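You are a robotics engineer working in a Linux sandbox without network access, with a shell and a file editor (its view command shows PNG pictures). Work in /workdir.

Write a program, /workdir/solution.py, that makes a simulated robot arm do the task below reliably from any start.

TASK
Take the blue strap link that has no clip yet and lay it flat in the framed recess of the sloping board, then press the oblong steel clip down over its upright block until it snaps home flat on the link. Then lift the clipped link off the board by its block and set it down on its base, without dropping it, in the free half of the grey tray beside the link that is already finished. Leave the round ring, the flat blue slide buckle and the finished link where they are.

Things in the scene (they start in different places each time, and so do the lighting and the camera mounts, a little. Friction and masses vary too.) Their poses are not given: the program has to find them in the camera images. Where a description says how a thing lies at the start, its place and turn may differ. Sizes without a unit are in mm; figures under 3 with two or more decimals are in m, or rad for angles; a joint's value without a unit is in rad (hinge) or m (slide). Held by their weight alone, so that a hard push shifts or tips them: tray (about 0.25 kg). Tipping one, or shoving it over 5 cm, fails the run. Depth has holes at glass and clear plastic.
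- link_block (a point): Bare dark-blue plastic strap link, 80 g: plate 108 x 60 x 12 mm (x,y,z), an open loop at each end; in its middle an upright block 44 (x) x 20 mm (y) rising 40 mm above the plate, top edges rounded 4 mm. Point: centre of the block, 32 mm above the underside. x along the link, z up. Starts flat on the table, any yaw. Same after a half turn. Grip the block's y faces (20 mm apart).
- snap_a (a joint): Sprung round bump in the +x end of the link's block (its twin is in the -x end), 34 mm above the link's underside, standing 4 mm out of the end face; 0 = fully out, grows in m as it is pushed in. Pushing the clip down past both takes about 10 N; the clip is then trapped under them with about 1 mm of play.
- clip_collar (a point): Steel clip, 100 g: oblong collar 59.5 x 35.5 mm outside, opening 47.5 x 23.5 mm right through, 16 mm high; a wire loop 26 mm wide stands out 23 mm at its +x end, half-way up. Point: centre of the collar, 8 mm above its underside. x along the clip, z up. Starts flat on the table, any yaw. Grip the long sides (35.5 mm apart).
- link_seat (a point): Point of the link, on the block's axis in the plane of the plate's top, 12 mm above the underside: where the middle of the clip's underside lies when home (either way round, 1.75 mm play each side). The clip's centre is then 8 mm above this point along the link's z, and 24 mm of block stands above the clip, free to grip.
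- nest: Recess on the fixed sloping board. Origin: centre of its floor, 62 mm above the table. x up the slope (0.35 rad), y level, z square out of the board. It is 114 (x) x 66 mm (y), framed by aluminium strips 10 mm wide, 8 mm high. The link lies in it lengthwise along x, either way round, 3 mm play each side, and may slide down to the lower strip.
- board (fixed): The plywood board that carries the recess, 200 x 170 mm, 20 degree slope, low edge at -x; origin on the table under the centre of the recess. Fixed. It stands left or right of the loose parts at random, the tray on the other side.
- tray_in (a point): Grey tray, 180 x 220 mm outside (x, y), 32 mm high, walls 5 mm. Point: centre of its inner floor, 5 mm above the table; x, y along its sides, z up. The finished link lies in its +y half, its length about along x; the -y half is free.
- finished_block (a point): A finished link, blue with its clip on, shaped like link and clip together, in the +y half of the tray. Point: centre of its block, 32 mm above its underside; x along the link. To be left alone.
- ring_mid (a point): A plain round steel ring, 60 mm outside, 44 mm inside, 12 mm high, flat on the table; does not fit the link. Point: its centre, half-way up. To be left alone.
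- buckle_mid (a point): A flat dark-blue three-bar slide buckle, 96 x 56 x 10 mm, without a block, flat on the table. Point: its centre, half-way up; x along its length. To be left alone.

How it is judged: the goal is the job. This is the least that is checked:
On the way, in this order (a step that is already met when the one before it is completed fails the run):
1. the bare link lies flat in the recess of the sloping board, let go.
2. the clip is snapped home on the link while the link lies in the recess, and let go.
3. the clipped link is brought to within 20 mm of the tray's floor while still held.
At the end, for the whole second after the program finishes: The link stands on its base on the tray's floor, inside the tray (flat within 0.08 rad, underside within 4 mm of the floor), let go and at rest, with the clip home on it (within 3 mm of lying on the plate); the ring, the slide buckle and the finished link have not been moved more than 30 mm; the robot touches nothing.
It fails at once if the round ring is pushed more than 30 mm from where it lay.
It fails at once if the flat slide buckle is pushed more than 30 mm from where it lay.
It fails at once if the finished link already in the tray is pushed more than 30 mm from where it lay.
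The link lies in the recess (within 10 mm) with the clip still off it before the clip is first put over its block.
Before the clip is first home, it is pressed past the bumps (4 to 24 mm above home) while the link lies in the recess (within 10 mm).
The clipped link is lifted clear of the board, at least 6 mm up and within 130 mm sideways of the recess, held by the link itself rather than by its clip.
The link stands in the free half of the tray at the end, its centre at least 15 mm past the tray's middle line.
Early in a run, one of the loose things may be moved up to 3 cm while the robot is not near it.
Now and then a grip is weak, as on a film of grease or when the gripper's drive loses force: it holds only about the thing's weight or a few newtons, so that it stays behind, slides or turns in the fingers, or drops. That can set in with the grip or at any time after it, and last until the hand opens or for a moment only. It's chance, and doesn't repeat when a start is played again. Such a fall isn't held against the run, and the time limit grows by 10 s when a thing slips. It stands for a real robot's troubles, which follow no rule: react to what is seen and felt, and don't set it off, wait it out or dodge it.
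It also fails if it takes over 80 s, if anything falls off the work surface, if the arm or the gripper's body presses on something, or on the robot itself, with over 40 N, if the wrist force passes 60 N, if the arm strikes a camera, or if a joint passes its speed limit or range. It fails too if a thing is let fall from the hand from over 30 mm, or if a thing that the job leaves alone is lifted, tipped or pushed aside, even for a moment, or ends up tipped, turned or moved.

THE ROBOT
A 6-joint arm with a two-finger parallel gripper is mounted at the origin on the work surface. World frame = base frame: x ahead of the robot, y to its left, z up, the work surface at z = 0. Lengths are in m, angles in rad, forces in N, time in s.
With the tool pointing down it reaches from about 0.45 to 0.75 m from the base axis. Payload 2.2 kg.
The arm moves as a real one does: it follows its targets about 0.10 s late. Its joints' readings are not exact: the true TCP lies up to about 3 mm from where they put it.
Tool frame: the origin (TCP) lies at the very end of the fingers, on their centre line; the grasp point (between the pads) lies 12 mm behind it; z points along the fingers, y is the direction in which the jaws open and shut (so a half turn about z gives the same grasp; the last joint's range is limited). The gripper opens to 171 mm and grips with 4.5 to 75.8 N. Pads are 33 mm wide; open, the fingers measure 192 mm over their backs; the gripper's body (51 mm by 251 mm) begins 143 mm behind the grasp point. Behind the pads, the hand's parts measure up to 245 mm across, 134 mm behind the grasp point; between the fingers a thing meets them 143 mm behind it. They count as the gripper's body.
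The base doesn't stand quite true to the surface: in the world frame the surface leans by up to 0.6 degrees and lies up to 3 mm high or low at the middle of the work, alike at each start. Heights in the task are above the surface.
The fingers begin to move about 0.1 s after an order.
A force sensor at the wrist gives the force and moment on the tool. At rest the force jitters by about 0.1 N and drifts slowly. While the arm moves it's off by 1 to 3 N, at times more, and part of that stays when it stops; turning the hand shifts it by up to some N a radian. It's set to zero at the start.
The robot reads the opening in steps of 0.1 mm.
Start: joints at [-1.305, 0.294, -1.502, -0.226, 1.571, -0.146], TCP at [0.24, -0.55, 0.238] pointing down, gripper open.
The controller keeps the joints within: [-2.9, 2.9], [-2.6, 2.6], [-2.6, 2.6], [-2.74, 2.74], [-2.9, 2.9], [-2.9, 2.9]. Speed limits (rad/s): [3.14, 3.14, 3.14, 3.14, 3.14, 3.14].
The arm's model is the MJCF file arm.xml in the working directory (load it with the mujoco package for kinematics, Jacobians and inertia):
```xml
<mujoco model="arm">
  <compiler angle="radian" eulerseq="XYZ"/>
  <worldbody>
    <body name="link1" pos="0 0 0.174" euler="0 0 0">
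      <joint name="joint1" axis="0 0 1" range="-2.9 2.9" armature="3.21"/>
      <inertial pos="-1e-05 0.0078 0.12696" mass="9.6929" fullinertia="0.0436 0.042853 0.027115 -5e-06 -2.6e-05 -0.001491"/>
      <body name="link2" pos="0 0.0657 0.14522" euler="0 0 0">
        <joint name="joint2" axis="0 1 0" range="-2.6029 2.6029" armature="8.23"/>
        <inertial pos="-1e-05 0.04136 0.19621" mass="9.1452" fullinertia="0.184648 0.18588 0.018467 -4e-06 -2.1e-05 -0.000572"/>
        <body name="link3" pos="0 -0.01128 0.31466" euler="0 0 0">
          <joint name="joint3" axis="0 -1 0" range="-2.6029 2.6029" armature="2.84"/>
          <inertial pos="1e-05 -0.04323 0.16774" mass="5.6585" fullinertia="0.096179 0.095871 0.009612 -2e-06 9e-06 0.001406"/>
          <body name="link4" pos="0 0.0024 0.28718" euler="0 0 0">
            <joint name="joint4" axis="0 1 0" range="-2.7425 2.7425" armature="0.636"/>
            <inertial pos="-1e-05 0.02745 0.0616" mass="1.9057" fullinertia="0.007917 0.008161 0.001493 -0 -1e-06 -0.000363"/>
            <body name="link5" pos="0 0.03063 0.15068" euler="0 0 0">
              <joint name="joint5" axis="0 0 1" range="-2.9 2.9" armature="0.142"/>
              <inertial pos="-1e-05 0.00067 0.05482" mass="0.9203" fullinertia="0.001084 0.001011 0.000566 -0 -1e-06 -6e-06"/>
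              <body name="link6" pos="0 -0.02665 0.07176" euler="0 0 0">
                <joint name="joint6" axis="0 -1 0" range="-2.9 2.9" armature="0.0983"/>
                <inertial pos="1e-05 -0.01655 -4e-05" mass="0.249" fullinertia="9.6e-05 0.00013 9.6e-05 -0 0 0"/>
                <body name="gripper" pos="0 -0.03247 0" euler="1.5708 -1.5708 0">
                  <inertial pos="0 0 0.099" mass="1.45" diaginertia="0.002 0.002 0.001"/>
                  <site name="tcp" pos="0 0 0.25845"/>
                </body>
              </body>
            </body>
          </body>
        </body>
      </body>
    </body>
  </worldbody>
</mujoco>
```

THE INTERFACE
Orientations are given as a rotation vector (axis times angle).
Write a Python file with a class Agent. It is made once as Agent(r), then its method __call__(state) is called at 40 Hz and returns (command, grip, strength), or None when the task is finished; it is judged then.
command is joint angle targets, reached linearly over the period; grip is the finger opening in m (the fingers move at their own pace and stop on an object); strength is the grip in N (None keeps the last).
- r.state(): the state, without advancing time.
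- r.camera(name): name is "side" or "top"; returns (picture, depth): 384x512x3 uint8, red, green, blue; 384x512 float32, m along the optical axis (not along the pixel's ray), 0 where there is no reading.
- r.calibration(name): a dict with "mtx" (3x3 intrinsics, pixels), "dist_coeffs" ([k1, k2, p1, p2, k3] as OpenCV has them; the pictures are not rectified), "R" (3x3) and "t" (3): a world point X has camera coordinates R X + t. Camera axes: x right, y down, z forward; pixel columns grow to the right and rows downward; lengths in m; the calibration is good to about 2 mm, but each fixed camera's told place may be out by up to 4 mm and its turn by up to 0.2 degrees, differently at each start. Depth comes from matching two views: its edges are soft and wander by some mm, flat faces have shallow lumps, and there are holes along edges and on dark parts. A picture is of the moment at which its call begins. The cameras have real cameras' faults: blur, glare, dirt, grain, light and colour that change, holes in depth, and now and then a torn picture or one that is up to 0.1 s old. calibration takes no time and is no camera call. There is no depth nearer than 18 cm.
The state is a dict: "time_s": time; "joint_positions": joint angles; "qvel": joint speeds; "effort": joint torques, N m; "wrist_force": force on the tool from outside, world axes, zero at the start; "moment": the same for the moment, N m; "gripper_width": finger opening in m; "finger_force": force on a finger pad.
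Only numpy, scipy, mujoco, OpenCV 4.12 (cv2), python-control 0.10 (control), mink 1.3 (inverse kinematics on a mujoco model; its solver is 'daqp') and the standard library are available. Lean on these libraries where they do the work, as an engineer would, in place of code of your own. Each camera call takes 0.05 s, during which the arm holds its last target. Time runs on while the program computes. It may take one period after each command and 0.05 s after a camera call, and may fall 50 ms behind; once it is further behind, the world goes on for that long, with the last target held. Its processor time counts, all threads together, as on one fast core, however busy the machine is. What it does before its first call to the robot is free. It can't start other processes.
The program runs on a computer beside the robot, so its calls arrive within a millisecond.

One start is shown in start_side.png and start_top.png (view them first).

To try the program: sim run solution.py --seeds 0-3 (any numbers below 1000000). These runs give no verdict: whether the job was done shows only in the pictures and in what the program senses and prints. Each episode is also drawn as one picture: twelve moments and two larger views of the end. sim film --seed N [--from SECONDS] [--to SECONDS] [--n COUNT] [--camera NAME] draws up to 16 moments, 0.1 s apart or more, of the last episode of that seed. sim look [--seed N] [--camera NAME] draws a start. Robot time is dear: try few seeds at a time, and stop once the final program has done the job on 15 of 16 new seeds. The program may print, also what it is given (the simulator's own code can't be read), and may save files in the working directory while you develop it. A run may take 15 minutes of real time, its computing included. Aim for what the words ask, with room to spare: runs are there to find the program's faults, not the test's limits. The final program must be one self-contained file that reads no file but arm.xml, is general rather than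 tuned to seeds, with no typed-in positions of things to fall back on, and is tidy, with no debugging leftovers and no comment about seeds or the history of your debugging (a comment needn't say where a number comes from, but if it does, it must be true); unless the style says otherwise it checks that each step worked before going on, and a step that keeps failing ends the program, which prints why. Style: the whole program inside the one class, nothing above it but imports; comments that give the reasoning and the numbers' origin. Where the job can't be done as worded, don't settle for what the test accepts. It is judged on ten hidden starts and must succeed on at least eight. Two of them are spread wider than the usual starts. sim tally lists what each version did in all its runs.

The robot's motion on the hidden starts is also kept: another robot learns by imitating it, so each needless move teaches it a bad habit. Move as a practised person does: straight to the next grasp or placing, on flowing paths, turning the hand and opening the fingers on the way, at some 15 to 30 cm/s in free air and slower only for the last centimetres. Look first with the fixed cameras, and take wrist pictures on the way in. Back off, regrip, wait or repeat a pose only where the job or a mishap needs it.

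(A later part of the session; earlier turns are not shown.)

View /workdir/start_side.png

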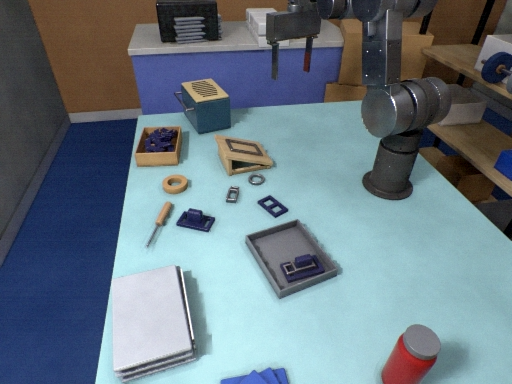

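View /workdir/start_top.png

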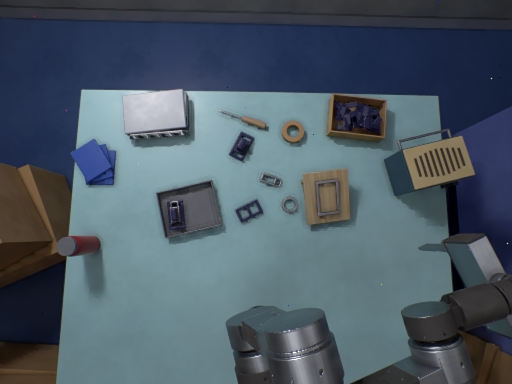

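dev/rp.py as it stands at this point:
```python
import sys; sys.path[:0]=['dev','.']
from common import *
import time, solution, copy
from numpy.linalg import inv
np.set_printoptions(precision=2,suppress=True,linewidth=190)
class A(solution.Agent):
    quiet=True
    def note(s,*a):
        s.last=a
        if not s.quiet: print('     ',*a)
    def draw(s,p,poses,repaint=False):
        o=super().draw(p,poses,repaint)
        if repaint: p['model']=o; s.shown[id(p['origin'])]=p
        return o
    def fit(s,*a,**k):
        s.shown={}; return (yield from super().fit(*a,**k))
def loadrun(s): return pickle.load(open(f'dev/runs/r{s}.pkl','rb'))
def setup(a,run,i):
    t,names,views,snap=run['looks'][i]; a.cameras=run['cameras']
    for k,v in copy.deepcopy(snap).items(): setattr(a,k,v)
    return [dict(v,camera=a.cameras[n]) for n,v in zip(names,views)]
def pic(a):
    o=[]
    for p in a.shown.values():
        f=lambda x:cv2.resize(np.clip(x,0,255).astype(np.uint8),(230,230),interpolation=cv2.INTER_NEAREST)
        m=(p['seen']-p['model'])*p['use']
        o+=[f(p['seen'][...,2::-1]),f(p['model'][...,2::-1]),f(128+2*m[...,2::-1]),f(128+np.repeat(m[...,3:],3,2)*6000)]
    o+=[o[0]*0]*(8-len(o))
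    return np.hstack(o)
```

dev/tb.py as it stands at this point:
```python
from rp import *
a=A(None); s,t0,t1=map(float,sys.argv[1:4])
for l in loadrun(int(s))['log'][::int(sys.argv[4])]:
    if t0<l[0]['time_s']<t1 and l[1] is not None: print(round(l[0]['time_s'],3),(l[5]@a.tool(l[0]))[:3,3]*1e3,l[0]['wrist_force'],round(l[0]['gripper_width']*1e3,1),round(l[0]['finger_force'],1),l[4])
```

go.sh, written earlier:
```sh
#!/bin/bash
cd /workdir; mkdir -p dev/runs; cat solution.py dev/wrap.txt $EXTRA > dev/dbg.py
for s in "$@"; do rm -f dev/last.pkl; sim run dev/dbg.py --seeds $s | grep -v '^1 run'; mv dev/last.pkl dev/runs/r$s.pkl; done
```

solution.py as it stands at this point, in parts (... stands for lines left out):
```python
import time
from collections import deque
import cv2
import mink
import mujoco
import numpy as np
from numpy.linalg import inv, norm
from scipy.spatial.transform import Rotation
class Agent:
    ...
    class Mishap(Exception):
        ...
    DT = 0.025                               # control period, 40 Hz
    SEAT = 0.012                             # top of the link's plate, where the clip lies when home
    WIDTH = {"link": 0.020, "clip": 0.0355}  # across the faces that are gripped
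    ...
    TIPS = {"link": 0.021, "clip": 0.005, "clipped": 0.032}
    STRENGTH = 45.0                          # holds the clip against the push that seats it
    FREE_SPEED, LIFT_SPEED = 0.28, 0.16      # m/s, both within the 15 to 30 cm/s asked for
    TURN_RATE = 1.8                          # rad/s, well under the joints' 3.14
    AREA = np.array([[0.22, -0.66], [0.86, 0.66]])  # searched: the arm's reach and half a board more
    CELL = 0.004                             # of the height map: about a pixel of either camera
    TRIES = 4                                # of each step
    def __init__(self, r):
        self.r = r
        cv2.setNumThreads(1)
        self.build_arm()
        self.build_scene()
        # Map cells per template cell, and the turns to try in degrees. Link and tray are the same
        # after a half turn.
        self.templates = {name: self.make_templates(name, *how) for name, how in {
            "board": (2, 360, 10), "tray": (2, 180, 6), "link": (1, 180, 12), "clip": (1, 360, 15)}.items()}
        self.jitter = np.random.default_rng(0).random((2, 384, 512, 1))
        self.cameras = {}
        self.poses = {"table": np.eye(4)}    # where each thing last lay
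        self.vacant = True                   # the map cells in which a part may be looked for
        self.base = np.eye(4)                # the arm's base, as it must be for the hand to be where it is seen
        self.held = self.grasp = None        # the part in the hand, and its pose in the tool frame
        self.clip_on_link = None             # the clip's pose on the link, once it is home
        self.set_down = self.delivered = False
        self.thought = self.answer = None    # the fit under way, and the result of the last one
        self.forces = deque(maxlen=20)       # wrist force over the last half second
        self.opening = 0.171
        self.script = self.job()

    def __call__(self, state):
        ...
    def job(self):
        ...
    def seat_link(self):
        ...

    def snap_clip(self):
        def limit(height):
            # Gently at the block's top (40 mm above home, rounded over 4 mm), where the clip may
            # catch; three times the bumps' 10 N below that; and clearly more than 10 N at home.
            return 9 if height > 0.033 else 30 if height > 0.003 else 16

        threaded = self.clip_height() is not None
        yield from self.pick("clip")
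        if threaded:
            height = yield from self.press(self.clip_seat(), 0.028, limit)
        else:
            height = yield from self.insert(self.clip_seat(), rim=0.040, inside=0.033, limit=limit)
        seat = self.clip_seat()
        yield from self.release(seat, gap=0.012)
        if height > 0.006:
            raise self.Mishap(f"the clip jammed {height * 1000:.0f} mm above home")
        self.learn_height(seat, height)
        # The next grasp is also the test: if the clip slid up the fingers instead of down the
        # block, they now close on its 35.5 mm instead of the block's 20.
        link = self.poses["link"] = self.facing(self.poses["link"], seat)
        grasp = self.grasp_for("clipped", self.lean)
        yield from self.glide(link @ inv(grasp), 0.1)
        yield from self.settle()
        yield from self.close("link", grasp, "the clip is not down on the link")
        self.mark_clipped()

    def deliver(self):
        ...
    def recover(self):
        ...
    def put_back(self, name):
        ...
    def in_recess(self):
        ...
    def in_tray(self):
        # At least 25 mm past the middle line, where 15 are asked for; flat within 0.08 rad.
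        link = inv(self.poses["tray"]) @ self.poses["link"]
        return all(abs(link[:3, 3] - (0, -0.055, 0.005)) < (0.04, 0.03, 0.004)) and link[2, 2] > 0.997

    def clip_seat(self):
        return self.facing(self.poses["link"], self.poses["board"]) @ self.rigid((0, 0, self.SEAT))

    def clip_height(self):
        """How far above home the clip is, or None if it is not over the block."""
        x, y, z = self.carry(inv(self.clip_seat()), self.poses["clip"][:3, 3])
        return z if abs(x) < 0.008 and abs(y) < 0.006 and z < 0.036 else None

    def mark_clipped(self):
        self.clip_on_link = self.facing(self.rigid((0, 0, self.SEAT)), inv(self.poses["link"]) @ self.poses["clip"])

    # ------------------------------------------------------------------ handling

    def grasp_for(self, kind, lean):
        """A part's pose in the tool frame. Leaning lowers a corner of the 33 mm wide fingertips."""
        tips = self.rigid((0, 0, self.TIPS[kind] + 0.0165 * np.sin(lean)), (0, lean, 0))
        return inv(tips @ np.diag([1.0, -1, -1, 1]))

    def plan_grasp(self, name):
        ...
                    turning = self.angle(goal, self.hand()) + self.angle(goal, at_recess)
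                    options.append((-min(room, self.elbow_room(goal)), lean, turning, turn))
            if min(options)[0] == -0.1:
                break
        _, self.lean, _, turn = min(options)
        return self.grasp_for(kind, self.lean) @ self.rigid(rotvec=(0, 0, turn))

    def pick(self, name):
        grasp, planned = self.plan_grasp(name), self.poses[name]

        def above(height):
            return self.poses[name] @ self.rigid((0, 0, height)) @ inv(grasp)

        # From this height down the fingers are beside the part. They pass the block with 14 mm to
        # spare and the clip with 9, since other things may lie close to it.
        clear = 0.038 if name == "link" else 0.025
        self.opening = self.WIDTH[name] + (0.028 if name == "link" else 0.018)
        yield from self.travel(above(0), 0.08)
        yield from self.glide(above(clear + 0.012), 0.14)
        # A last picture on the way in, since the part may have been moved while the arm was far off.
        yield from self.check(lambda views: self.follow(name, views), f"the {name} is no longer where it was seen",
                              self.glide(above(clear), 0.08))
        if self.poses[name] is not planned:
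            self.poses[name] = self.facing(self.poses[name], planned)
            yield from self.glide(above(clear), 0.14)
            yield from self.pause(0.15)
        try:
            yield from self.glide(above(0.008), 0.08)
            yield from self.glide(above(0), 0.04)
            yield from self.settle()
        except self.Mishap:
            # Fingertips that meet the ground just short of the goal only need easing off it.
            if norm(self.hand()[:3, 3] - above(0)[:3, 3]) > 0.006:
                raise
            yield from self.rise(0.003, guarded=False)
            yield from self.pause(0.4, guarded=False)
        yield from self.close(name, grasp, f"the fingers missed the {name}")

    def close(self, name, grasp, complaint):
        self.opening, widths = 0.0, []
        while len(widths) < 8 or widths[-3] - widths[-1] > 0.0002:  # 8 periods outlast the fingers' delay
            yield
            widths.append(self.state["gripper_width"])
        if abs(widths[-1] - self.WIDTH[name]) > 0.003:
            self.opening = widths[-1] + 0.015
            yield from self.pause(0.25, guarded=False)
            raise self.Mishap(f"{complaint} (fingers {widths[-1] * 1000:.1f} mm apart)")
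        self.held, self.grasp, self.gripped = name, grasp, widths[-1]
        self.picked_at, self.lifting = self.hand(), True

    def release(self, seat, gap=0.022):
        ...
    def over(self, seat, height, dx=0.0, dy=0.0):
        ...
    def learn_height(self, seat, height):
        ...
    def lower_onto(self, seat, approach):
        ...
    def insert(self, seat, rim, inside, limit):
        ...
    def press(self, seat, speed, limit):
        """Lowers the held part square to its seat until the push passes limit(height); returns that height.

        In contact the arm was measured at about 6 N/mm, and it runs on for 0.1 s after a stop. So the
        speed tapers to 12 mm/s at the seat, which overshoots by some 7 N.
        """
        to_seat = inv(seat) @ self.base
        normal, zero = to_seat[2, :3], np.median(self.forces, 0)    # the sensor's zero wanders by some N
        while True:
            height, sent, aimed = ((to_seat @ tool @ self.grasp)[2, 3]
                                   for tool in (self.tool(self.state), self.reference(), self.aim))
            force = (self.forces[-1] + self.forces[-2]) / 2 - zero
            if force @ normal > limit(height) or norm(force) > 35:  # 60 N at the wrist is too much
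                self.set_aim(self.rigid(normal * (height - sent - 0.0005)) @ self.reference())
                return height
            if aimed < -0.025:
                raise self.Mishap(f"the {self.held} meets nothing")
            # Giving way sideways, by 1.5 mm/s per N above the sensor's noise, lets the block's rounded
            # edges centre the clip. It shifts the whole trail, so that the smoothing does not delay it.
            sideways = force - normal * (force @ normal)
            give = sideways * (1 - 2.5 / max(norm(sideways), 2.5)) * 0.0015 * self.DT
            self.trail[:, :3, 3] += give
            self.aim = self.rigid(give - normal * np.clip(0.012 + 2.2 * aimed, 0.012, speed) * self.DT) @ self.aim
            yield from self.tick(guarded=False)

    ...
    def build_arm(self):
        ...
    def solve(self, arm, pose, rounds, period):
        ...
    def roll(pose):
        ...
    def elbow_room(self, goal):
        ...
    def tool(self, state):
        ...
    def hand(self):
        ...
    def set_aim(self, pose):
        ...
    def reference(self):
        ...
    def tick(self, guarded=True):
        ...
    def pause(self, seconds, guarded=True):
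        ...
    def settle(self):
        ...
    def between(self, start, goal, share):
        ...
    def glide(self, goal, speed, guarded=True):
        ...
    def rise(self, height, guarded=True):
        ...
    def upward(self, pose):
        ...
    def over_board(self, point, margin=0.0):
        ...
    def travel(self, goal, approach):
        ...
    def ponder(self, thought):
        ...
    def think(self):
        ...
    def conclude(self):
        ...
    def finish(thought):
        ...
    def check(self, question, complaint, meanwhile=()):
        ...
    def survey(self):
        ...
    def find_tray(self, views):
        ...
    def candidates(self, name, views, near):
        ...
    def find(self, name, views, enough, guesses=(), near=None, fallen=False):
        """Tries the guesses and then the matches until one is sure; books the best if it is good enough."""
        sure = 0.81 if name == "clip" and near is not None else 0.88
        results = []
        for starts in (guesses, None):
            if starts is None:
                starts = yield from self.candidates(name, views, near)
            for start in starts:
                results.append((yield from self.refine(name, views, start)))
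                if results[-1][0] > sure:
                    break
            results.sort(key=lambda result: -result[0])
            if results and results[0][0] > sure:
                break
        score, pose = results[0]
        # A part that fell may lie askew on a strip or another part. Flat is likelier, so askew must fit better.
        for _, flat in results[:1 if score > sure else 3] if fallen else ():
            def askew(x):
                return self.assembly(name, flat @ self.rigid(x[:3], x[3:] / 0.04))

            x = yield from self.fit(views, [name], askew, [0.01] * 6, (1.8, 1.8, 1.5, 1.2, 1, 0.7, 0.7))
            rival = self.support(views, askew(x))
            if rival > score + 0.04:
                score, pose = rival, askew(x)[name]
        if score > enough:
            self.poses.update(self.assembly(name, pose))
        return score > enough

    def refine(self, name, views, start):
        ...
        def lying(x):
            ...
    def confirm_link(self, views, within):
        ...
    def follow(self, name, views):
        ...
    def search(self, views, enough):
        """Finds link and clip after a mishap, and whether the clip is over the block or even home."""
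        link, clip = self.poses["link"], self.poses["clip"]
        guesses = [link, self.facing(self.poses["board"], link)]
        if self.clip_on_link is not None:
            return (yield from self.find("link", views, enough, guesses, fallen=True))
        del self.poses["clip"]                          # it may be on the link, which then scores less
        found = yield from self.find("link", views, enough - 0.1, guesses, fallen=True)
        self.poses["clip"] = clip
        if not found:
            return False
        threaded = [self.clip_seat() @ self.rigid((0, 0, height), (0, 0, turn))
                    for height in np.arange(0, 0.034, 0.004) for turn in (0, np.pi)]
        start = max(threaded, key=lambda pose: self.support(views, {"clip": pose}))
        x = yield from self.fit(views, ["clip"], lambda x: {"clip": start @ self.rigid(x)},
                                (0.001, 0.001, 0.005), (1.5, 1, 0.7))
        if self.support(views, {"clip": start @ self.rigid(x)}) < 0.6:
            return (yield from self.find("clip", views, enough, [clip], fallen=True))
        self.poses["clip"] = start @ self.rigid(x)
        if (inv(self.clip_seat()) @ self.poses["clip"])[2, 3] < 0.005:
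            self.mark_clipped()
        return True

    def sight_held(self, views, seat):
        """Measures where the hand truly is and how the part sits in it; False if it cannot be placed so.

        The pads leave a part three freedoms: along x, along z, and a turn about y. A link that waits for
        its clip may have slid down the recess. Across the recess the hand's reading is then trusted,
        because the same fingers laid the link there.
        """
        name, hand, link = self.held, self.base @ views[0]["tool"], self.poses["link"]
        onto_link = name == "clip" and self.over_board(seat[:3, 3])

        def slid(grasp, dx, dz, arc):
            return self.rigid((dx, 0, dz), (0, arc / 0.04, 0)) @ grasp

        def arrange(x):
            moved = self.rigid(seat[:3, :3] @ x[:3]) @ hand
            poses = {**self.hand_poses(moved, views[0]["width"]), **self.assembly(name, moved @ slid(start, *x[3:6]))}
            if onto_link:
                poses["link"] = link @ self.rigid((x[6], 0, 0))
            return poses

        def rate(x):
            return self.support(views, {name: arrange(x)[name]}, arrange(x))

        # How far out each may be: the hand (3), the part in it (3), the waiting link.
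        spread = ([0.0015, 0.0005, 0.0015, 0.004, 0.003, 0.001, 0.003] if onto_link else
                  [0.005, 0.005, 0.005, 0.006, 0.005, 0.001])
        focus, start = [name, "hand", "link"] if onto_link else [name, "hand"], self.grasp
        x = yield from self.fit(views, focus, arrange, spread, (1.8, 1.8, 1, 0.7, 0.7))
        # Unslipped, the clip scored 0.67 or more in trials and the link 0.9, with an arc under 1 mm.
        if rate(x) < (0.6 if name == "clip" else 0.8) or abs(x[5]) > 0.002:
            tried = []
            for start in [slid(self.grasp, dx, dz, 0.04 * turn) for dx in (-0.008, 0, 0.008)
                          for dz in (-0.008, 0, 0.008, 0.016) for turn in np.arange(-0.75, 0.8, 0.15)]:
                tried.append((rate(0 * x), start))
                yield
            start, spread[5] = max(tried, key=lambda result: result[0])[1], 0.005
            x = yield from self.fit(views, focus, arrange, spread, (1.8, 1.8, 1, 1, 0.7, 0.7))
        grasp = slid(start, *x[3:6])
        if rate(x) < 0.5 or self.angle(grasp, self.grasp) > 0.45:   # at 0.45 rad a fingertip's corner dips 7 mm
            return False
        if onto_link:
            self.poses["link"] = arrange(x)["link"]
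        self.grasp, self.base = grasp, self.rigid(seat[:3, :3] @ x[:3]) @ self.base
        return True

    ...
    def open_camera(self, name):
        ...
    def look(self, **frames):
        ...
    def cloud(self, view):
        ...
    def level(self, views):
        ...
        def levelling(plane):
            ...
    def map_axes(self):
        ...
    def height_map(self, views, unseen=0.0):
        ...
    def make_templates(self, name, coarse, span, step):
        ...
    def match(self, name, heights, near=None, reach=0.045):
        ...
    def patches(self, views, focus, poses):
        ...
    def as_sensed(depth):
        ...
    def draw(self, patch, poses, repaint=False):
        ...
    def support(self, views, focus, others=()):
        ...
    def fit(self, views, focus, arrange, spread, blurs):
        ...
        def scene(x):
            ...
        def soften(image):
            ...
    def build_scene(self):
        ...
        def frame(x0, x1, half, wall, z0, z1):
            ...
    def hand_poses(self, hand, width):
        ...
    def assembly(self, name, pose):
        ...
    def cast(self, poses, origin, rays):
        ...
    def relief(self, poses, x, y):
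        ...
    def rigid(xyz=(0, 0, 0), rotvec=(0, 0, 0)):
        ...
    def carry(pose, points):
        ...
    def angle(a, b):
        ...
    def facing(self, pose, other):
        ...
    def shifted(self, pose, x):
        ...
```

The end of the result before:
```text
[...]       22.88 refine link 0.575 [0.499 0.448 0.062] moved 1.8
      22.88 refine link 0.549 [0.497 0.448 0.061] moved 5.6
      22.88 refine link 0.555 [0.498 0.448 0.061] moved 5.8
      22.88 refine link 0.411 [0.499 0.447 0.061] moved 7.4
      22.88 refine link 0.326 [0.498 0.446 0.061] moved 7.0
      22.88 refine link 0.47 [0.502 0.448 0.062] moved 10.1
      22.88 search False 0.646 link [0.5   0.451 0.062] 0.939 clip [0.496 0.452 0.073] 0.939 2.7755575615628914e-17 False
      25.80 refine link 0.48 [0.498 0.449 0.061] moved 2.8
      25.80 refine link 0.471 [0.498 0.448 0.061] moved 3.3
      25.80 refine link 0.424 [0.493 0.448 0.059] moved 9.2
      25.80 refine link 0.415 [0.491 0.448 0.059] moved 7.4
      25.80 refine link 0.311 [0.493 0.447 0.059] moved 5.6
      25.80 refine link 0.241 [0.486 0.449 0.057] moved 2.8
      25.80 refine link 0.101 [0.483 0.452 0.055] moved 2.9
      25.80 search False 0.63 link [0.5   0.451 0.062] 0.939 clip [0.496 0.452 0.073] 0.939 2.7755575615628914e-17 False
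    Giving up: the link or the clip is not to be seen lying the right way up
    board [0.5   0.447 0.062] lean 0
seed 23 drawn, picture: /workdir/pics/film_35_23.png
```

```bash
cd /workdir; python - <<'E'
s=open('solution.py').read()
i=s.index('        del self.poses["clip"]   '); j=s.index('    def sight_held(')
s=s[:i]+'''        if self.in_recess() and (yield from self.find_threaded(views)):
            return True
        del self.poses["clip"]                          # it may lie against the link, which then scores less
        found = yield from self.find("link", views, enough - 0.1, guesses, fallen=True)
        self.poses["clip"] = clip
        return found and (yield from self.find("clip", views, enough, [clip], fallen=True))

    def find_threaded(self, views):
        """Tests whether the clip hangs on the block of the link in the recess, and books how high."""
        link, seat = self.poses["link"], self.clip_seat()
        start = max((self.rigid((0, 0, height), (0, 0, turn)) for height in np.arange(0, 0.034, 0.004)
                     for turn in (0, np.pi)), key=lambda pose: self.support(views, {"clip": seat @ pose}))

        def arrange(x):
            # The link may have slid; the clip has its play, and the weight of its loop tips it.
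            slide = self.rigid(seat[:3, :2] @ x[:2])
            return {"link": slide @ link, "clip": slide @ seat @ start @ self.rigid((x[2], 0, x[3]), (0, x[4] / 0.04, 0))}

        x = yield from self.fit(views, ["link", "clip"], arrange, (0.003, 0.002, 0.001, 0.005, 0.003), (1.5, 1.5, 1, 0.7))
        if self.support(views, {"clip": arrange(x)["clip"]}, arrange(x)) < 0.55:
            return False
        self.poses.update(arrange(x * (1, 1, 1, 1, 0)))     # it is gripped and pressed square to the link
        if start[2, 3] + x[3] < 0.005:
            self.mark_clipped()
        return True

'''+s[j:]
s=s.replace('''                poses["link"] = link @ self.rigid((x[6], 0, 0))''','''                poses["link"] = self.rigid(seat[:3, :2] @ (x[6], x[1])) @ link''')
s=s.replace("[0.0015, 0.0005, 0.0015, 0.004","[0.0015, 0.0015, 0.0015, 0.004")
s=s.replace('''its clip may have slid down the recess. Across the recess the hand's reading is then trusted,
        because the same fingers laid the link there.''','''its clip may have slid down the recess. Across the recess it is tied to the hand, because the
        same fingers laid it there, which is surer than the pictures.''')
open('solution.py','w').write(s)
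E
cat > dev/se.py <<'E'
from rp import *
class B(A):
    def support(s,*a):
        s.sc=super().support(*a); return s.sc
    def find_threaded(s,v):
        ok=yield from super().find_threaded(v); print('   threaded',ok,s.sc); return ok
a=B(None); rows=[]
for s in (23,4):
    run=loadrun(s)
    for i,l in enumerate(run['looks']):
        V=setup(a,run,i)
        if i and len(V)==2 and not a.held:
            t=time.process_time(); ok=a.finish(a.search(V,.8)); print(s,l[0],ok,a.sc,a.clip_height(),a.clip_on_link is not None,time.process_time()-t); rows.append(pic(a))
        if len(V)==1 and s==23 and 14<l[0]<15:
            a.finish(a.follow('clip',V)); print(a.finish(a.refine('clip',V,a.poses['clip']))[0]); rows.append(pic(a))
        if len(V)==2 and a.held=='clip':
            b=a.base; print(a.finish(a.sight_held(V,a.clip_seat())),a.sc,(a.base-b)[:3,3]*1e3); rows.append(pic(a))
cv2.imwrite('dev/v.png',np.vstack(rows[:8]))
E
export OMP_NUM_THREADS=1 OPENBLAS_NUM_THREADS=1; python dev/se.py
```

View /workdir/dev/v.png

```text
0.77547115
True 0.8597587 [-1.63 -4.25  1.6 ]
   threaded True 0.8578328
23 22.8833 True 0.8578328 0.026565264242981376 False 0.36082312800000027
   threaded True 0.9431343
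23 25.8 True 0.9431343 0.026647765637655273 False 0.4659080310000001
   threaded False 0.19409622
4 22.7167 True 0.9233872 None False 0.8848773730000001
   threaded False 0.1777245
4 26.6417 True 0.7990058 None False 2.0094432290000004
True 0.7580214 [-0.2   0.13 -0.13]
4 38.8417 True 0.92693937 0.0 True 0.5043241300000005
```

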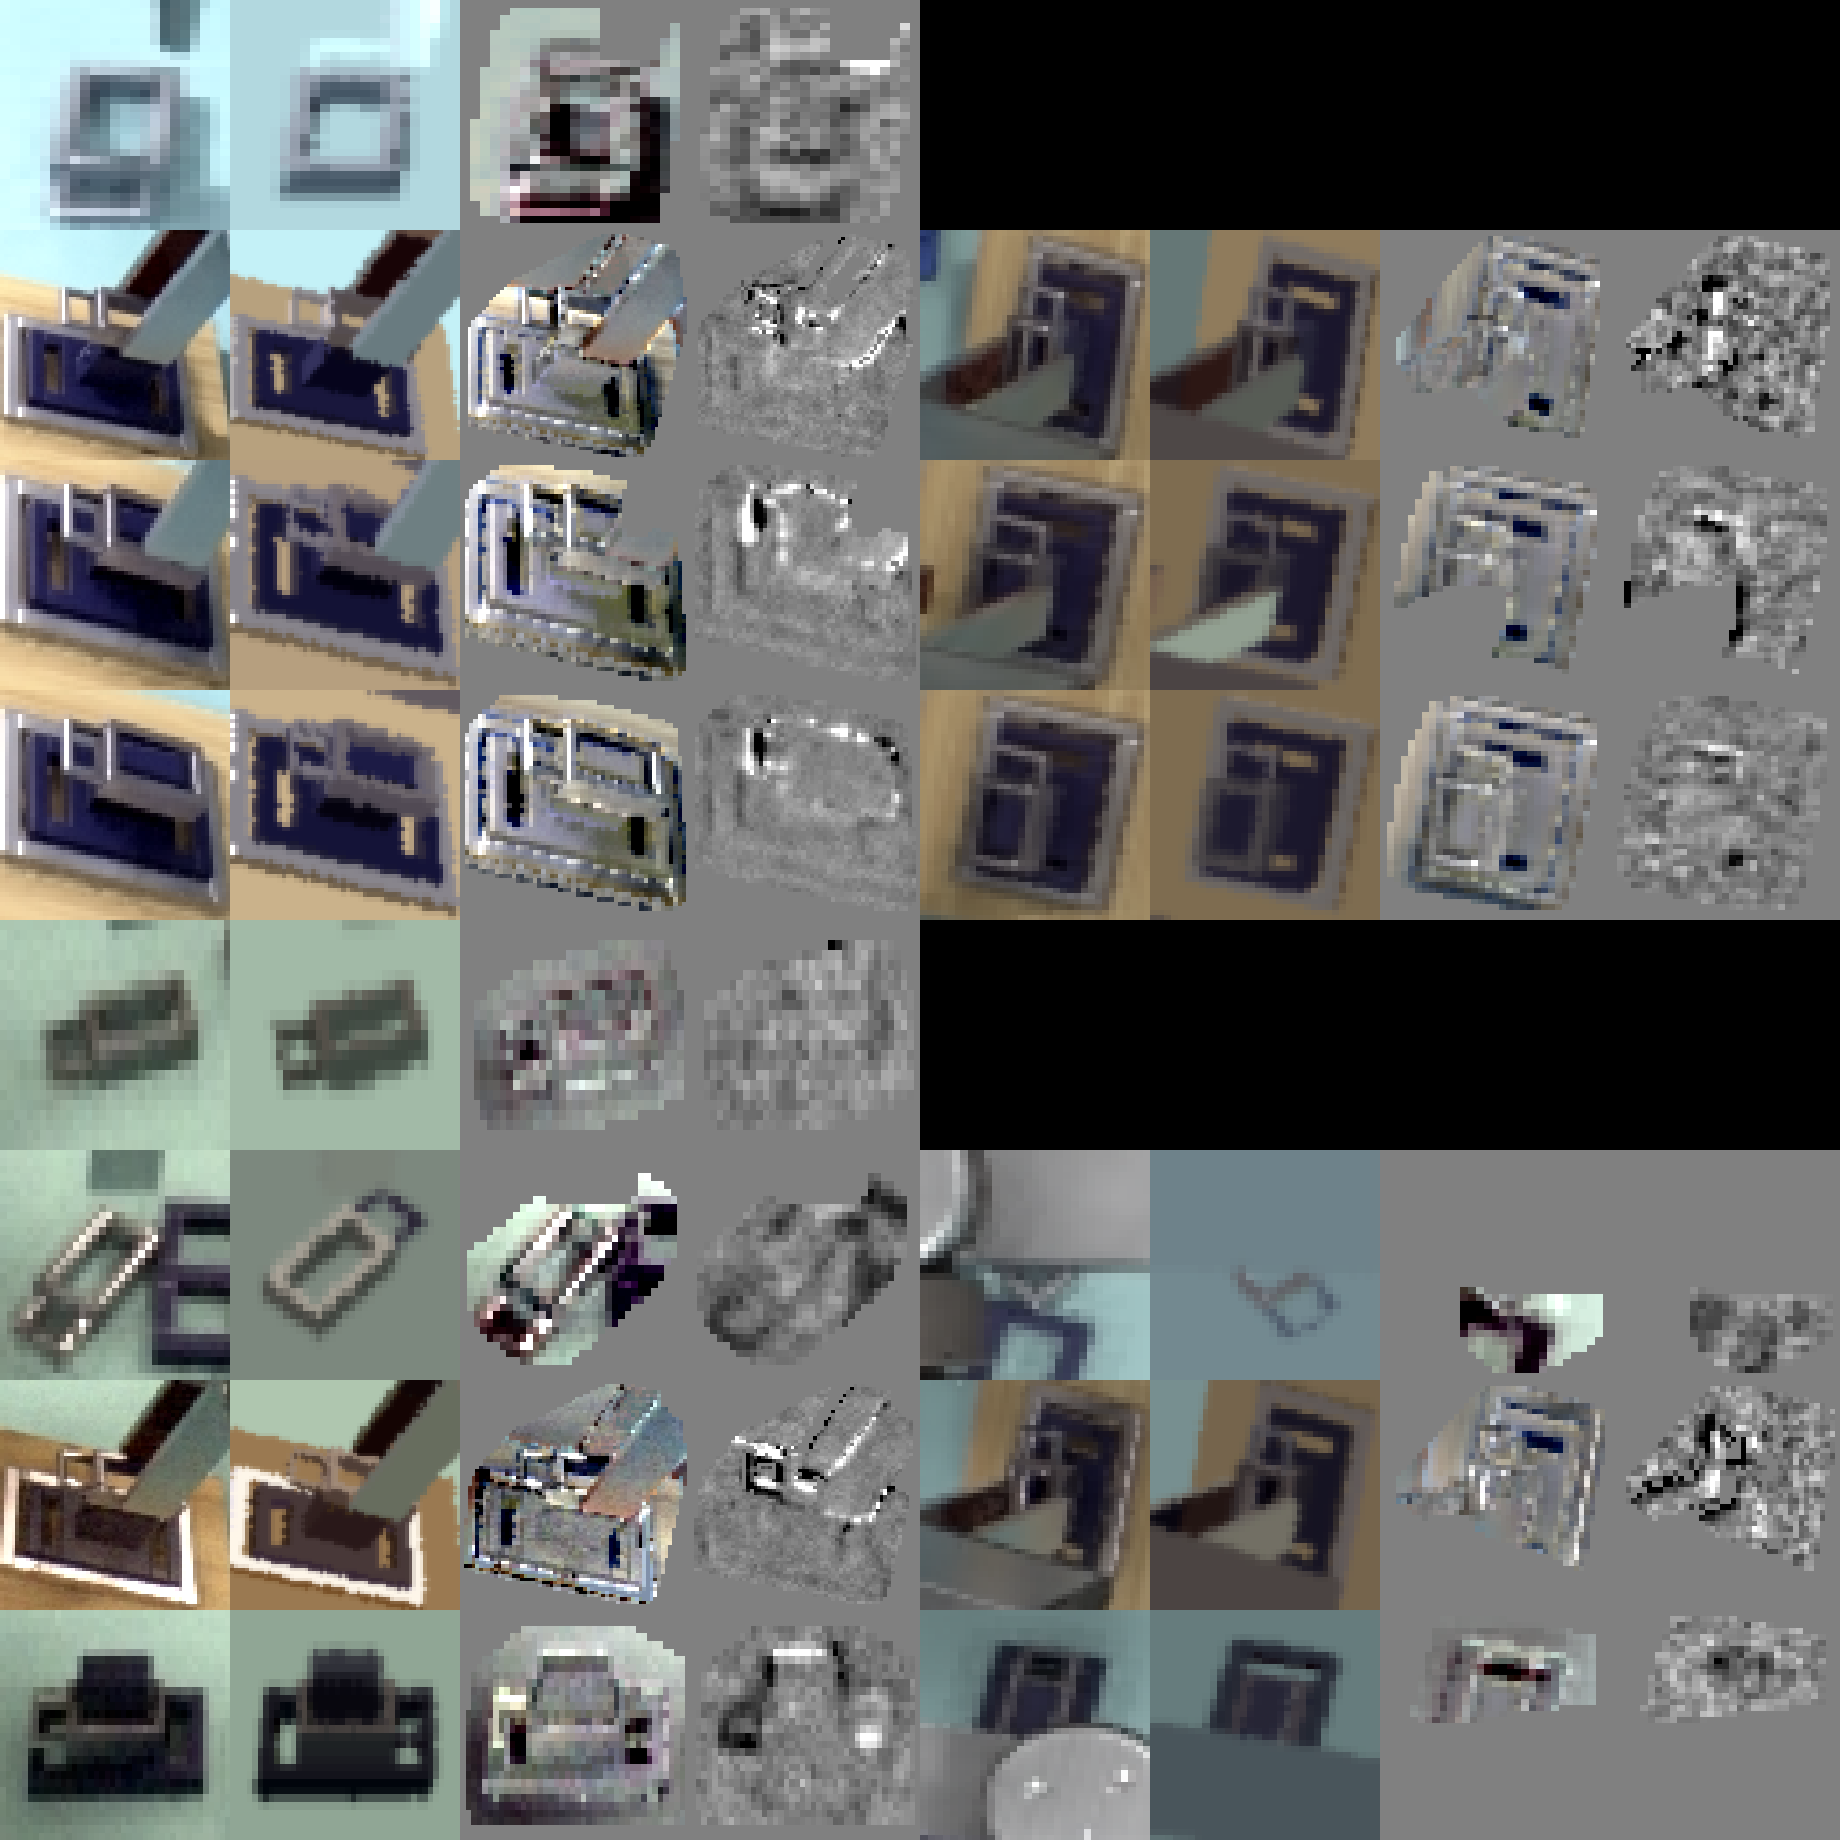

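```bash
cd /workdir; python - <<'E'
s=open('solution.py').read()
s=s.replace('''            results.sort(key=lambda result: -result[0])
            if results and results[0][0] > sure:
                break
        score, pose = results[0]
''','''            if results and results[-1][0] > sure:
                break
        if name == "clip" and near is None:             # end for end it differs only by its thin loop
            best = max(results, key=lambda result: result[0])[1]
            results.append((yield from self.refine(name, views, best @ self.rigid(rotvec=(0, 0, np.pi)))))
        results.sort(key=lambda result: -result[0])
        score, pose = results[0]
''')
open('solution.py','w').write(s)
E
cat > dev/iD.txt <<'E'

_B2=Agent
class Agent(_B2):
    done=set(); weak=0
    def close(s,name,grasp,c):
        yield from super().close(name,grasp,c)
        kind='clipped' if 'not down' in c else name
        if kind=='link' and 'weak' not in s.done: s.done.add('weak'); s.weak=25; s.note('INJECT weak')
        elif kind not in s.done:
            s.done.add(kind); s.bend={'link':.25,'clip':-.3,'clipped':.25}[kind]; s.note('INJECT turned',kind)
            s.grasp=s.rigid((0,0,0),(0,s.bend,0))@s.grasp
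    def inject(s,o):
        if s.weak: s.weak-=1; return o[0],o[1],12.
        return o
    def press(s,seat,speed,limit):
        if s.held=='clip' and 'short' not in s.done:
            h=yield from super().press(seat,speed,lambda h:limit(h) if h>.03 else 2.5)
            if h<.03: s.done.add('short'); return 0.
            return h
        return (yield from super().press(seat,speed,limit))
E
EXTRA=dev/iD.txt dev/go.sh 24
```

```text
seed 24: ran (34.82 s, 0.92 s of it while the program computed)
  peaks (forces smoothed over 0.04 s; joint_speed as a share of its limit): {'wrist_N': 19.86, 'joint_speed': 0.68}
  printed:
      3.18 refine link 0.949 [0.485 0.042 0.   ] moved 0.4
      4.66 INJECT weak
    4.7 s, seat_link: the grip on the link has gone weak
      7.38 pressed link [  0.3  -0.1 -11. ]
      8.36 refine link 0.935 [0.475 0.055 0.   ] moved 16.6
      8.36 refine clip 0.868 [ 0.558 -0.139  0.   ] moved 0.0
      8.36 refine clip 0.882 [ 0.558 -0.14   0.   ] moved 4.7
      8.36 refine clip 0.797 [ 0.557 -0.137  0.   ] moved 2.7
      8.36 search True 0.897 link [0.475 0.055 0.   ] 1.0 clip [ 0.558 -0.14   0.   ] 1.0 None False
      8.97 refine link 0.94 [0.475 0.055 0.   ] moved 0.2
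      10.43 INJECT turned link
      15.85 held link True 0.871 base [-0.4 -0.1  1.9] slid [-1.8  0.   3.6] pitch -0.239
      17.10 pressed link [ 1.  -0.7 -1.5]
      17.43 refine link 0.863 [ 0.605 -0.302  0.062] moved 0.8
      18.90 refine clip 0.866 [ 0.558 -0.14   0.   ] moved 0.3
      20.15 INJECT turned clip
      24.98 held clip True 0.549 base [-0.   2.2  0.3] slid [2.  0.  1.1] pitch 0.261
      26.12 pressed clip [-0.4 -0.2 26.9]
    27.4 s, snap_clip: the clip is not down on the link (fingers 35.3 mm apart)
      28.02 search True 0.66 link [ 0.601 -0.299  0.061] 0.939 clip [ 0.588 -0.299  0.097] 0.939 0.026548433386919007 False
      28.49 refine clip 0.525 [ 0.588 -0.299  0.097] moved 0.1
      28.57 refine clip 0.522 [ 0.587 -0.299  0.097] moved 0.5
      28.77 refine clip -1.293 [ 0.58  -0.308  0.053] moved 4.1
      28.87 refine clip -0.308 [ 0.585 -0.313  0.055] moved 4.9
      28.99 refine clip -0.703 [ 0.585 -0.305  0.055] moved 5.5
      29.07 refine clip -0.748 [ 0.577 -0.305  0.052] moved 1.5
      29.17 refine clip -3.008 [ 0.581 -0.311  0.054] moved 6.8
      29.19 refine clip 0.576 [ 0.587 -0.299  0.097] moved 0.6
      29.19 refine clip 0.573 [ 0.587 -0.298  0.097] moved 0.2
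      29.19 refine clip -3.16 [ 0.579 -0.31   0.053] moved 5.8
      29.19 refine clip -1.651 [ 0.586 -0.309  0.055] moved 5.3
      29.19 refine clip -0.84 [ 0.584 -0.299  0.054] moved 1.0
      29.19 refine clip -1.338 [ 0.592 -0.309  0.057] moved 6.4
      29.19 refine clip -4.28 [ 0.576 -0.307  0.052] moved 5.3
    29.2 s, snap_clip: the clip is no longer where it was seen
      30.10 search True 0.69 link [ 0.601 -0.299  0.061] 0.939 clip [ 0.587 -0.299  0.097] 0.939 0.02655975870030851 False
      30.50 refine clip 0.468 [ 0.587 -0.299  0.097] moved 0.3
      30.57 refine clip 0.454 [ 0.587 -0.299  0.097] moved 0.2
      30.75 refine clip -1.893 [ 0.585 -0.31   0.055] moved 1.9
      30.80 refine clip -0.222 [ 0.589 -0.309  0.057] moved 1.9
      30.88 refine clip -1.574 [ 0.583 -0.333  0.054] moved 7.4
      30.95 refine clip -1.554 [ 0.577 -0.343  0.052] moved 7.7
      31.02 refine clip -0.175 [ 0.588 -0.302  0.056] moved 4.9
      31.05 refine clip 0.551 [ 0.587 -0.298  0.097] moved 0.4
      31.05 refine clip 0.586 [ 0.588 -0.298  0.097] moved 0.3
      31.05 refine clip -1.698 [ 0.581 -0.307  0.053] moved 3.6
      31.05 refine clip -1.417 [ 0.587 -0.302  0.056] moved 3.6
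      31.05 refine clip -1.769 [ 0.588 -0.306  0.056] moved 7.1
      31.05 refine clip -1.946 [ 0.599 -0.337  0.06 ] moved 6.1
      31.05 refine clip -0.761 [ 0.593 -0.311  0.058] moved 8.6
    31.1 s, snap_clip: the clip is no longer where it was seen
      31.98 search True 0.628 link [ 0.601 -0.299  0.061] 0.939 clip [ 0.588 -0.299  0.097] 0.939 0.02674477608466247 False
      32.45 refine clip 0.691 [ 0.588 -0.298  0.097] moved 0.8
      32.52 refine clip 0.605 [ 0.587 -0.299  0.097] moved 0.7
      32.73 refine clip -0.866 [ 0.58  -0.308  0.053] moved 3.7
      32.85 refine clip -1.313 [ 0.581 -0.314  0.054] moved 6.1
      32.95 refine clip -2.956 [ 0.577 -0.312  0.052] moved 4.3
      33.05 refine clip -1.844 [ 0.575 -0.345  0.051] moved 10.1
      33.10 refine clip -0.604 [ 0.584 -0.305  0.055] moved 1.2
      33.12 refine clip 0.527 [ 0.587 -0.298  0.097] moved 1.4
      33.12 refine clip 0.524 [ 0.587 -0.298  0.097] moved 0.1
      33.12 refine clip -0.245 [ 0.581 -0.3    0.053] moved 0.7
      33.12 refine clip -0.201 [ 0.588 -0.306  0.056] moved 2.4
      33.12 refine clip -1.057 [ 0.587 -0.304  0.056] moved 5.5
      33.12 refine clip -2.759 [ 0.576 -0.307  0.052] moved 2.9
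      33.12 refine clip -2.63 [ 0.575 -0.307  0.051] moved 4.1
    33.1 s, snap_clip: the clip is no longer where it was seen
    Giving up: snap_clip failed 4 times
    board [ 0.604 -0.301  0.062] lean 0
seed 24 drawn, picture: /workdir/pics/film_36_24.png
```

```bash
cd /workdir; python dev/tb.py 24 4.4 8.2 3; sim film --seed 24 --from 4.5 --to 8.4 --n 12
```

```text
4.408 [485.07  41.91  21.48] [ 1.94 -2.28  0.16] 42.8 0.0 None
4.483 [484.99  41.92  21.42] [ 1.81 -2.41  0.01] 34.3 0.0 None
4.558 [484.95  41.92  21.37] [ 1.76 -2.36  0.17] 24.9 0.0 None
4.633 [484.96  41.93  21.33] [ 1.58 -2.34  1.12] 19.8 45.0 None
4.708 [485.    41.97  21.33] [ 1.36 -2.32  1.47] 19.9 12.0 None
4.783 [485.    41.96  21.33] [ 1.64 -2.49  1.22] 19.9 12.0 None
4.858 [484.6   42.    21.35] [ 2.   -2.39  0.05] 19.9 12.0 None
4.933 [483.74  42.13  21.69] [ 1.79 -2.24 -1.46] 19.9 12.0 None
5.008 [483.86  42.08  22.94] [ 2.52 -2.07 -0.8 ] 19.9 12.0 None
5.083 [484.    42.09  24.08] [ 1.84 -2.06 -0.97] 19.9 12.0 link
5.158 [484.07  42.08  24.58] [ 1.79 -2.16 -0.91] 19.9 12.0 link
5.233 [483.8   42.05  24.82] [ 2.1  -1.89 -1.7 ] 19.9 12.0 link
5.308 [482.96  42.12  26.43] [ 2.31 -1.6  -2.32] 19.8 45.0 link
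5.383 [482.9   42.11  31.55] [ 2.11 -2.33 -2.37] 19.8 45.0 link
5.458 [484.25  42.03  39.53] [ 1.75 -1.15 -1.52] 19.8 45.0 link
5.533 [485.74  41.9   46.69] [ 1.71 -2.03 -0.39] 19.8 45.0 link
5.608 [486.68  41.83  50.03] [ 2.24 -2.14  0.17] 19.8 45.0 link
5.683 [486.26  41.83  48.22] [ 1.84 -1.68 -0.11] 19.8 45.0 link
5.758 [485.98  41.83  43.56] [ 2.24 -3.07  0.3 ] 19.8 45.0 link
5.833 [484.24  42.03  37.41] [ 2.18 -1.43 -2.51] 19.9 27.2 link
5.908 [483.51  42.08  33.01] [ 1.49 -1.82 -1.37] 19.9 25.5 link
5.983 [484.07  42.07  30.51] [ 1.79 -2.19 -1.05] 19.9 25.4 link
6.058 [484.55  42.01  28.56] [ 2.14 -2.23 -1.  ] 19.9 25.4 link
6.133 [484.68  42.02  26.71] [ 1.61 -2.64 -1.24] 19.9 25.4 link
6.208 [484.72  42.01  25.06] [ 1.6  -2.72 -1.3 ] 19.9 25.4 link
6.283 [484.77  42.01  23.65] [ 2.04 -2.28 -1.21] 19.9 25.4 link
6.358 [484.8   42.01  22.44] [ 1.72 -2.34 -1.06] 19.9 25.4 link
6.433 [484.82  42.01  21.37] [ 1.84 -2.41 -0.64] 19.9 25.4 link
6.508 [485.69  42.05  21.11] [ 1.5  -1.95  3.09] 19.9 25.4 link
6.583 [485.8   42.11  20.28] [ 2.31 -1.98  2.73] 19.9 25.4 link
6.658 [485.65  42.01  19.25] [ 2.34 -2.46  2.57] 19.9 25.4 link
6.733 [485.48  41.93  18.19] [ 2.34 -2.74  2.7 ] 19.9 25.4 link
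6.808 [485.25  41.97  17.1 ] [ 2.15 -2.68  2.17] 19.9 25.4 link
6.883 [485.07  41.98  16.04] [ 2.78 -2.95  2.33] 19.9 25.4 link
6.958 [484.95  41.99  15.05] [ 2.45 -2.91  2.68] 19.9 25.4 link
7.033 [484.88  41.99  14.09] [ 2.3  -2.49  2.8 ] 19.9 25.4 link
7.108 [484.83  42.    13.15] [ 2.38 -2.56  3.07] 19.9 25.4 link
7.183 [484.8   42.    12.22] [ 2.65 -3.04  2.6 ] 19.9 25.4 link
7.258 [484.78  42.    11.3 ] [ 2.34 -2.58  2.58] 19.9 25.4 link
7.333 [484.76  42.01  10.39] [ 2.42 -2.8   2.27] 19.9 25.4 link
7.408 [485.28  42.12   9.98] [ 0.37 -2.52  7.75] 19.9 26.3 None
7.483 [485.75  42.19   9.99] [ 2.27 -2.19  7.65] 19.9 24.9 None
7.558 [485.81  41.61  10.02] [ 2.84 -4.02  7.36] 25.0 3.5 None
7.633 [485.8   41.75  10.03] [ 2.63 -3.09  7.33] 33.7 3.5 None
7.708 [485.26  41.75  10.03] [ 3.24 -3.56  4.42] 42.9 2.0 None
7.783 [482.34  42.31  10.24] [ 1.37 -1.48 -1.9 ] 48.5 0.0 None
7.858 [481.26  42.27  15.09] [ 1.61 -2.61 -0.57] 49.7 0.0 None
7.933 [481.41  42.31  24.01] [ 2.37 -2.33  0.16] 49.9 0.0 None
8.008 [481.79  42.28  35.63] [ 2.73 -1.45  1.27] 50.0 0.0 None
8.083 [482.62  42.23  48.7 ] [ 3.04 -2.52  0.11] 50.0 0.0 None
8.158 [483.56  42.22  61.09] [ 1.6  -1.94  1.42] 50.0 0.0 None
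picture: /workdir/pics/part_3_24.png
```

```bash
cd /workdir; python - <<'E'
s=open('solution.py').read()
def rep(a,b):
    global s
    assert s.count(a)==1,(s.count(a),a); s=s.replace(a,b)
rep('''                self.set_aim(self.rigid(normal * (height - sent - 0.0005)) @ self.reference())
''','''                # Well below the seat it is the fingertips that bear, the part having slid up between
                # them. They are eased off, or they would drag it along as they open.
                ease = 0.002 if height < -0.003 else -0.0005
                self.set_aim(self.rigid(normal * (height - sent + ease)) @ self.reference())
''')
rep('''        self.mark_clipped()

    def deliver''','''        self.clip_on_link = self.facing(self.rigid((0, 0, self.SEAT)), inv(link) @ self.poses["clip"])

    def deliver''')
i=s.index('    def mark_clipped'); j=s.index('    # ------------------------------------------------------------------ handling'); s=s[:i]+s[j:]
rep('''        if start[2, 3] + x[3] < 0.005:
            self.mark_clipped()
''','')
rep('''        if self.support(views, {"clip": arrange(x)["clip"]}, arrange(x)) < 0.55:
''','''        # In trials a clip on the block scored 0.6 or more, and a bare block 0.2.
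        if self.support(views, {"clip": arrange(x)["clip"]}, arrange(x)) < 0.42:
''')
rep('and whether the clip is over the block or even home.','')
rep('after a mishap, """','after a mishap."""')
rep('''    def clip_height(self):
        """How far above home the clip is, or None if it is not over the block."""
        x, y, z = self.carry(inv(self.clip_seat()), self.poses["clip"][:3, 3])
        return z if abs(x) < 0.008 and abs(y) < 0.006 and z < 0.036 else None
''','''    def threaded(self):
        """Is the clip over the block, whether home or not?"""
        return all(abs(self.carry(inv(self.clip_seat()), self.poses["clip"][:3, 3])) < (0.008, 0.006, 0.040))
''')
rep('''        threaded = self.clip_height() is not None
        yield from self.pick("clip")
''','''        threaded = self.threaded()                      # left on the bumps by an earlier try
        yield from self.pick("clip", look_again=not threaded)
''')
rep("def pick(self, name):","def pick(self, name, look_again=True):")
rep('''        # A last picture on the way in, since the part may have been moved while the arm was far off.
        yield from self.check(lambda views: self.follow(name, views), f"the {name} is no longer where it was seen",
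                              self.glide(above(clear), 0.08))
''','''        if look_again:                                  # it may have been moved while the arm was far off
            yield from self.check(lambda views: self.follow(name, views), f"the {name} is no longer where it was seen",
                                  self.glide(above(clear), 0.08))
''')
rep('''        self.opening, widths = 0.0, []
        while len(widths) < 8 or widths[-3] - widths[-1] > 0.0002:  # 8 periods outlast the fingers' delay
            yield
            widths.append(self.state["gripper_width"])
''','''        self.opening, widths = 0.0, [self.state["gripper_width"]] * 2
        for _ in range(40):                             # a second, where closing takes 0.4
            yield
            widths.append(self.state["gripper_width"])
            if widths[-3] - widths[-1] < 0.0002 and (self.state["finger_force"] > 2 or widths[-1] < 0.003):
                break
''')
i=s.index('        def rate(x):'); j=s.index('        if onto_link:\n            self.poses["link"] = arrange')
s=s[:i]+'''        def rate(x, views):
            return self.support(views, {name: arrange(x)[name]}, arrange(x))

        # How far out each may be: the hand (3), the part in it (3), the waiting link.
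        spread = ([0.0015, 0.0015, 0.0015, 0.004, 0.003, 0.001, 0.003] if onto_link else
                  [0.005, 0.005, 0.005, 0.006, 0.005, 0.001])
        focus, start = [name, "hand", "link"] if onto_link else [name, "hand"], self.grasp
        x = yield from self.fit(views, focus, arrange, spread, (1.8, 1.8, 1, 0.7, 0.7))
        # Unslipped, the clip scored 0.67 or more in trials and the link 0.9, with an arc under 1 mm.
        # Otherwise the fit starts afresh from the likeliest of the ways it may have slipped.
        if rate(x, views) < (0.6 if name == "clip" else 0.8) or abs(x[5]) > 0.002:
            tried = []
            for start in [slid(self.grasp, dx, dz, 0.04 * turn) for dx in (-0.008, 0, 0.008)
                          for dz in (-0.008, 0, 0.008, 0.016) for turn in np.arange(-0.6, 0.7, 0.2)]:
                tried.append((rate(0 * x, views[:1]), start))
                yield
            start, spread[5] = max(tried, key=lambda result: result[0])[1], 0.005
            x = yield from self.fit(views, focus, arrange, spread, (1.8, 1.8, 1, 1, 0.7, 0.7))
        grasp = slid(start, *x[3:6])
        if rate(x, views) < 0.42 or self.angle(grasp, self.grasp) > 0.45:   # at 0.45 rad a fingertip's corner dips 7 mm
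            return False
'''+s[j:]
rep('''        self.held = self.grasp = None        # the part in the hand, and its pose in the tool frame
''','''        self.aim = self.trail = self.state = None
        self.held = self.grasp = None        # the part in the hand, and its pose in the tool frame
        self.gripped = self.lean = 0.0       # the fingers' width on it, and the hand's lean against it
        self.picked_at, self.lifting = None, False
''')
rep('''        self.vacant = True                   # the map cells in which a part may be looked for
''','''        self.ground = None                   # height map of table, board and tray
        self.open_ground = self.vacant = True    # masks of the map cells in which a part may be looked for
''')
open('solution.py','w').write(s)
s=open('dev/wrap.txt').read().replace("s.clip_height()","s.threaded()"); open('dev/wrap.txt','w').write(s)
E
export OMP_NUM_THREADS=1 OPENBLAS_NUM_THREADS=1; python dev/mock.py 5 2 && EXTRA=dev/iD.txt dev/go.sh 24
```

```text
0 T 23.1 len 3.39 r 0.74 lean 0 err 0.0 gap 22 (None, 8.9) q3 -2.26 |q| [1.18 1.02] v 1.02 Done: the clipped link stands in the tray.
1 T 23.7 len 3.60 r 0.61 lean 0 err 0.0 gap 17 ('clip', 13.6) q3 -2.24 |q| [1.02 1.32] v 1.28 Done: the clipped link stands in the tray.
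seed 24: ran (38.58 s, 0.71 s of it while the program computed)
  peaks (forces smoothed over 0.04 s; joint_speed as a share of its limit): {'wrist_N': 18.69, 'joint_speed': 0.71}
  printed:
      3.27 refine link 0.949 [0.485 0.043 0.   ] moved 1.2
      4.72 INJECT weak
    4.8 s, seat_link: the grip on the link has gone weak
      6.58 pressed link [ 1.  -0.8  0.3]
      7.50 refine link 0.947 [0.486 0.043 0.   ] moved 1.1
      7.50 refine clip 0.861 [ 0.558 -0.139  0.   ] moved 0.4
      7.50 refine clip 0.855 [ 0.558 -0.139  0.   ] moved 1.8
      7.50 refine clip 0.79 [ 0.558 -0.136  0.   ] moved 4.5
      7.50 refine clip 0.61 [ 0.559 -0.142  0.   ] moved 2.6
      7.50 refine clip 0.671 [ 0.559 -0.137  0.   ] moved 3.5
      7.50 refine clip -0.252 [0.469 0.027 0.   ] moved 1.0
      7.50 refine clip 0.789 [ 0.558 -0.136  0.   ] moved 3.3
      7.50 search True 0.795 link [0.486 0.043 0.   ] 1.0 clip [ 0.558 -0.139  0.   ] 1.0 False False
      8.34 refine link 0.945 [0.486 0.043 0.   ] moved 0.2
      9.79 INJECT turned link
      13.99 held link True 0.855 base [-0.3 -0.8  1.1] slid [-2.3  0.   2.6] pitch -0.211
      15.09 pressed link [ 0.8 -0.7  0.2]
      15.42 refine link 0.874 [ 0.605 -0.299  0.062] moved 2.5
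      16.89 refine clip 0.913 [ 0.557 -0.14   0.   ] moved 1.8
      18.12 INJECT turned clip
      21.57 held clip True 0.537 base [0.5 2.8 0.3] slid [2.4 0.  1.4] pitch 0.215
      22.69 pressed clip [-0.4 -0.3 27.6]
    23.9 s, snap_clip: the clip is not down on the link (fingers 35.3 mm apart)
      24.59 search True 0.598 link [ 0.601 -0.299  0.061] 0.939 clip [ 0.588 -0.299  0.096] 0.939 True False
      27.57 pressed clip [ 1.6 -2.1  1.2]
      28.70 INJECT turned clipped
      32.50 pressed link [ 0.4  0.5 12.4]
      34.85 held link True 0.938 base [-2.3 -0.9 -2.7] slid [-0.2  0.  -1.4] pitch -0.248
      36.12 pressed link [ 1.8  1.7 -0.6]
      37.20 refine link 0.97 [0.426 0.35  0.005] moved 0.6
    Done: the clipped link stands in the tray.
    board [ 0.604 -0.301  0.062] lean 0
seed 24 drawn, picture: /workdir/pics/film_37_24.png
```

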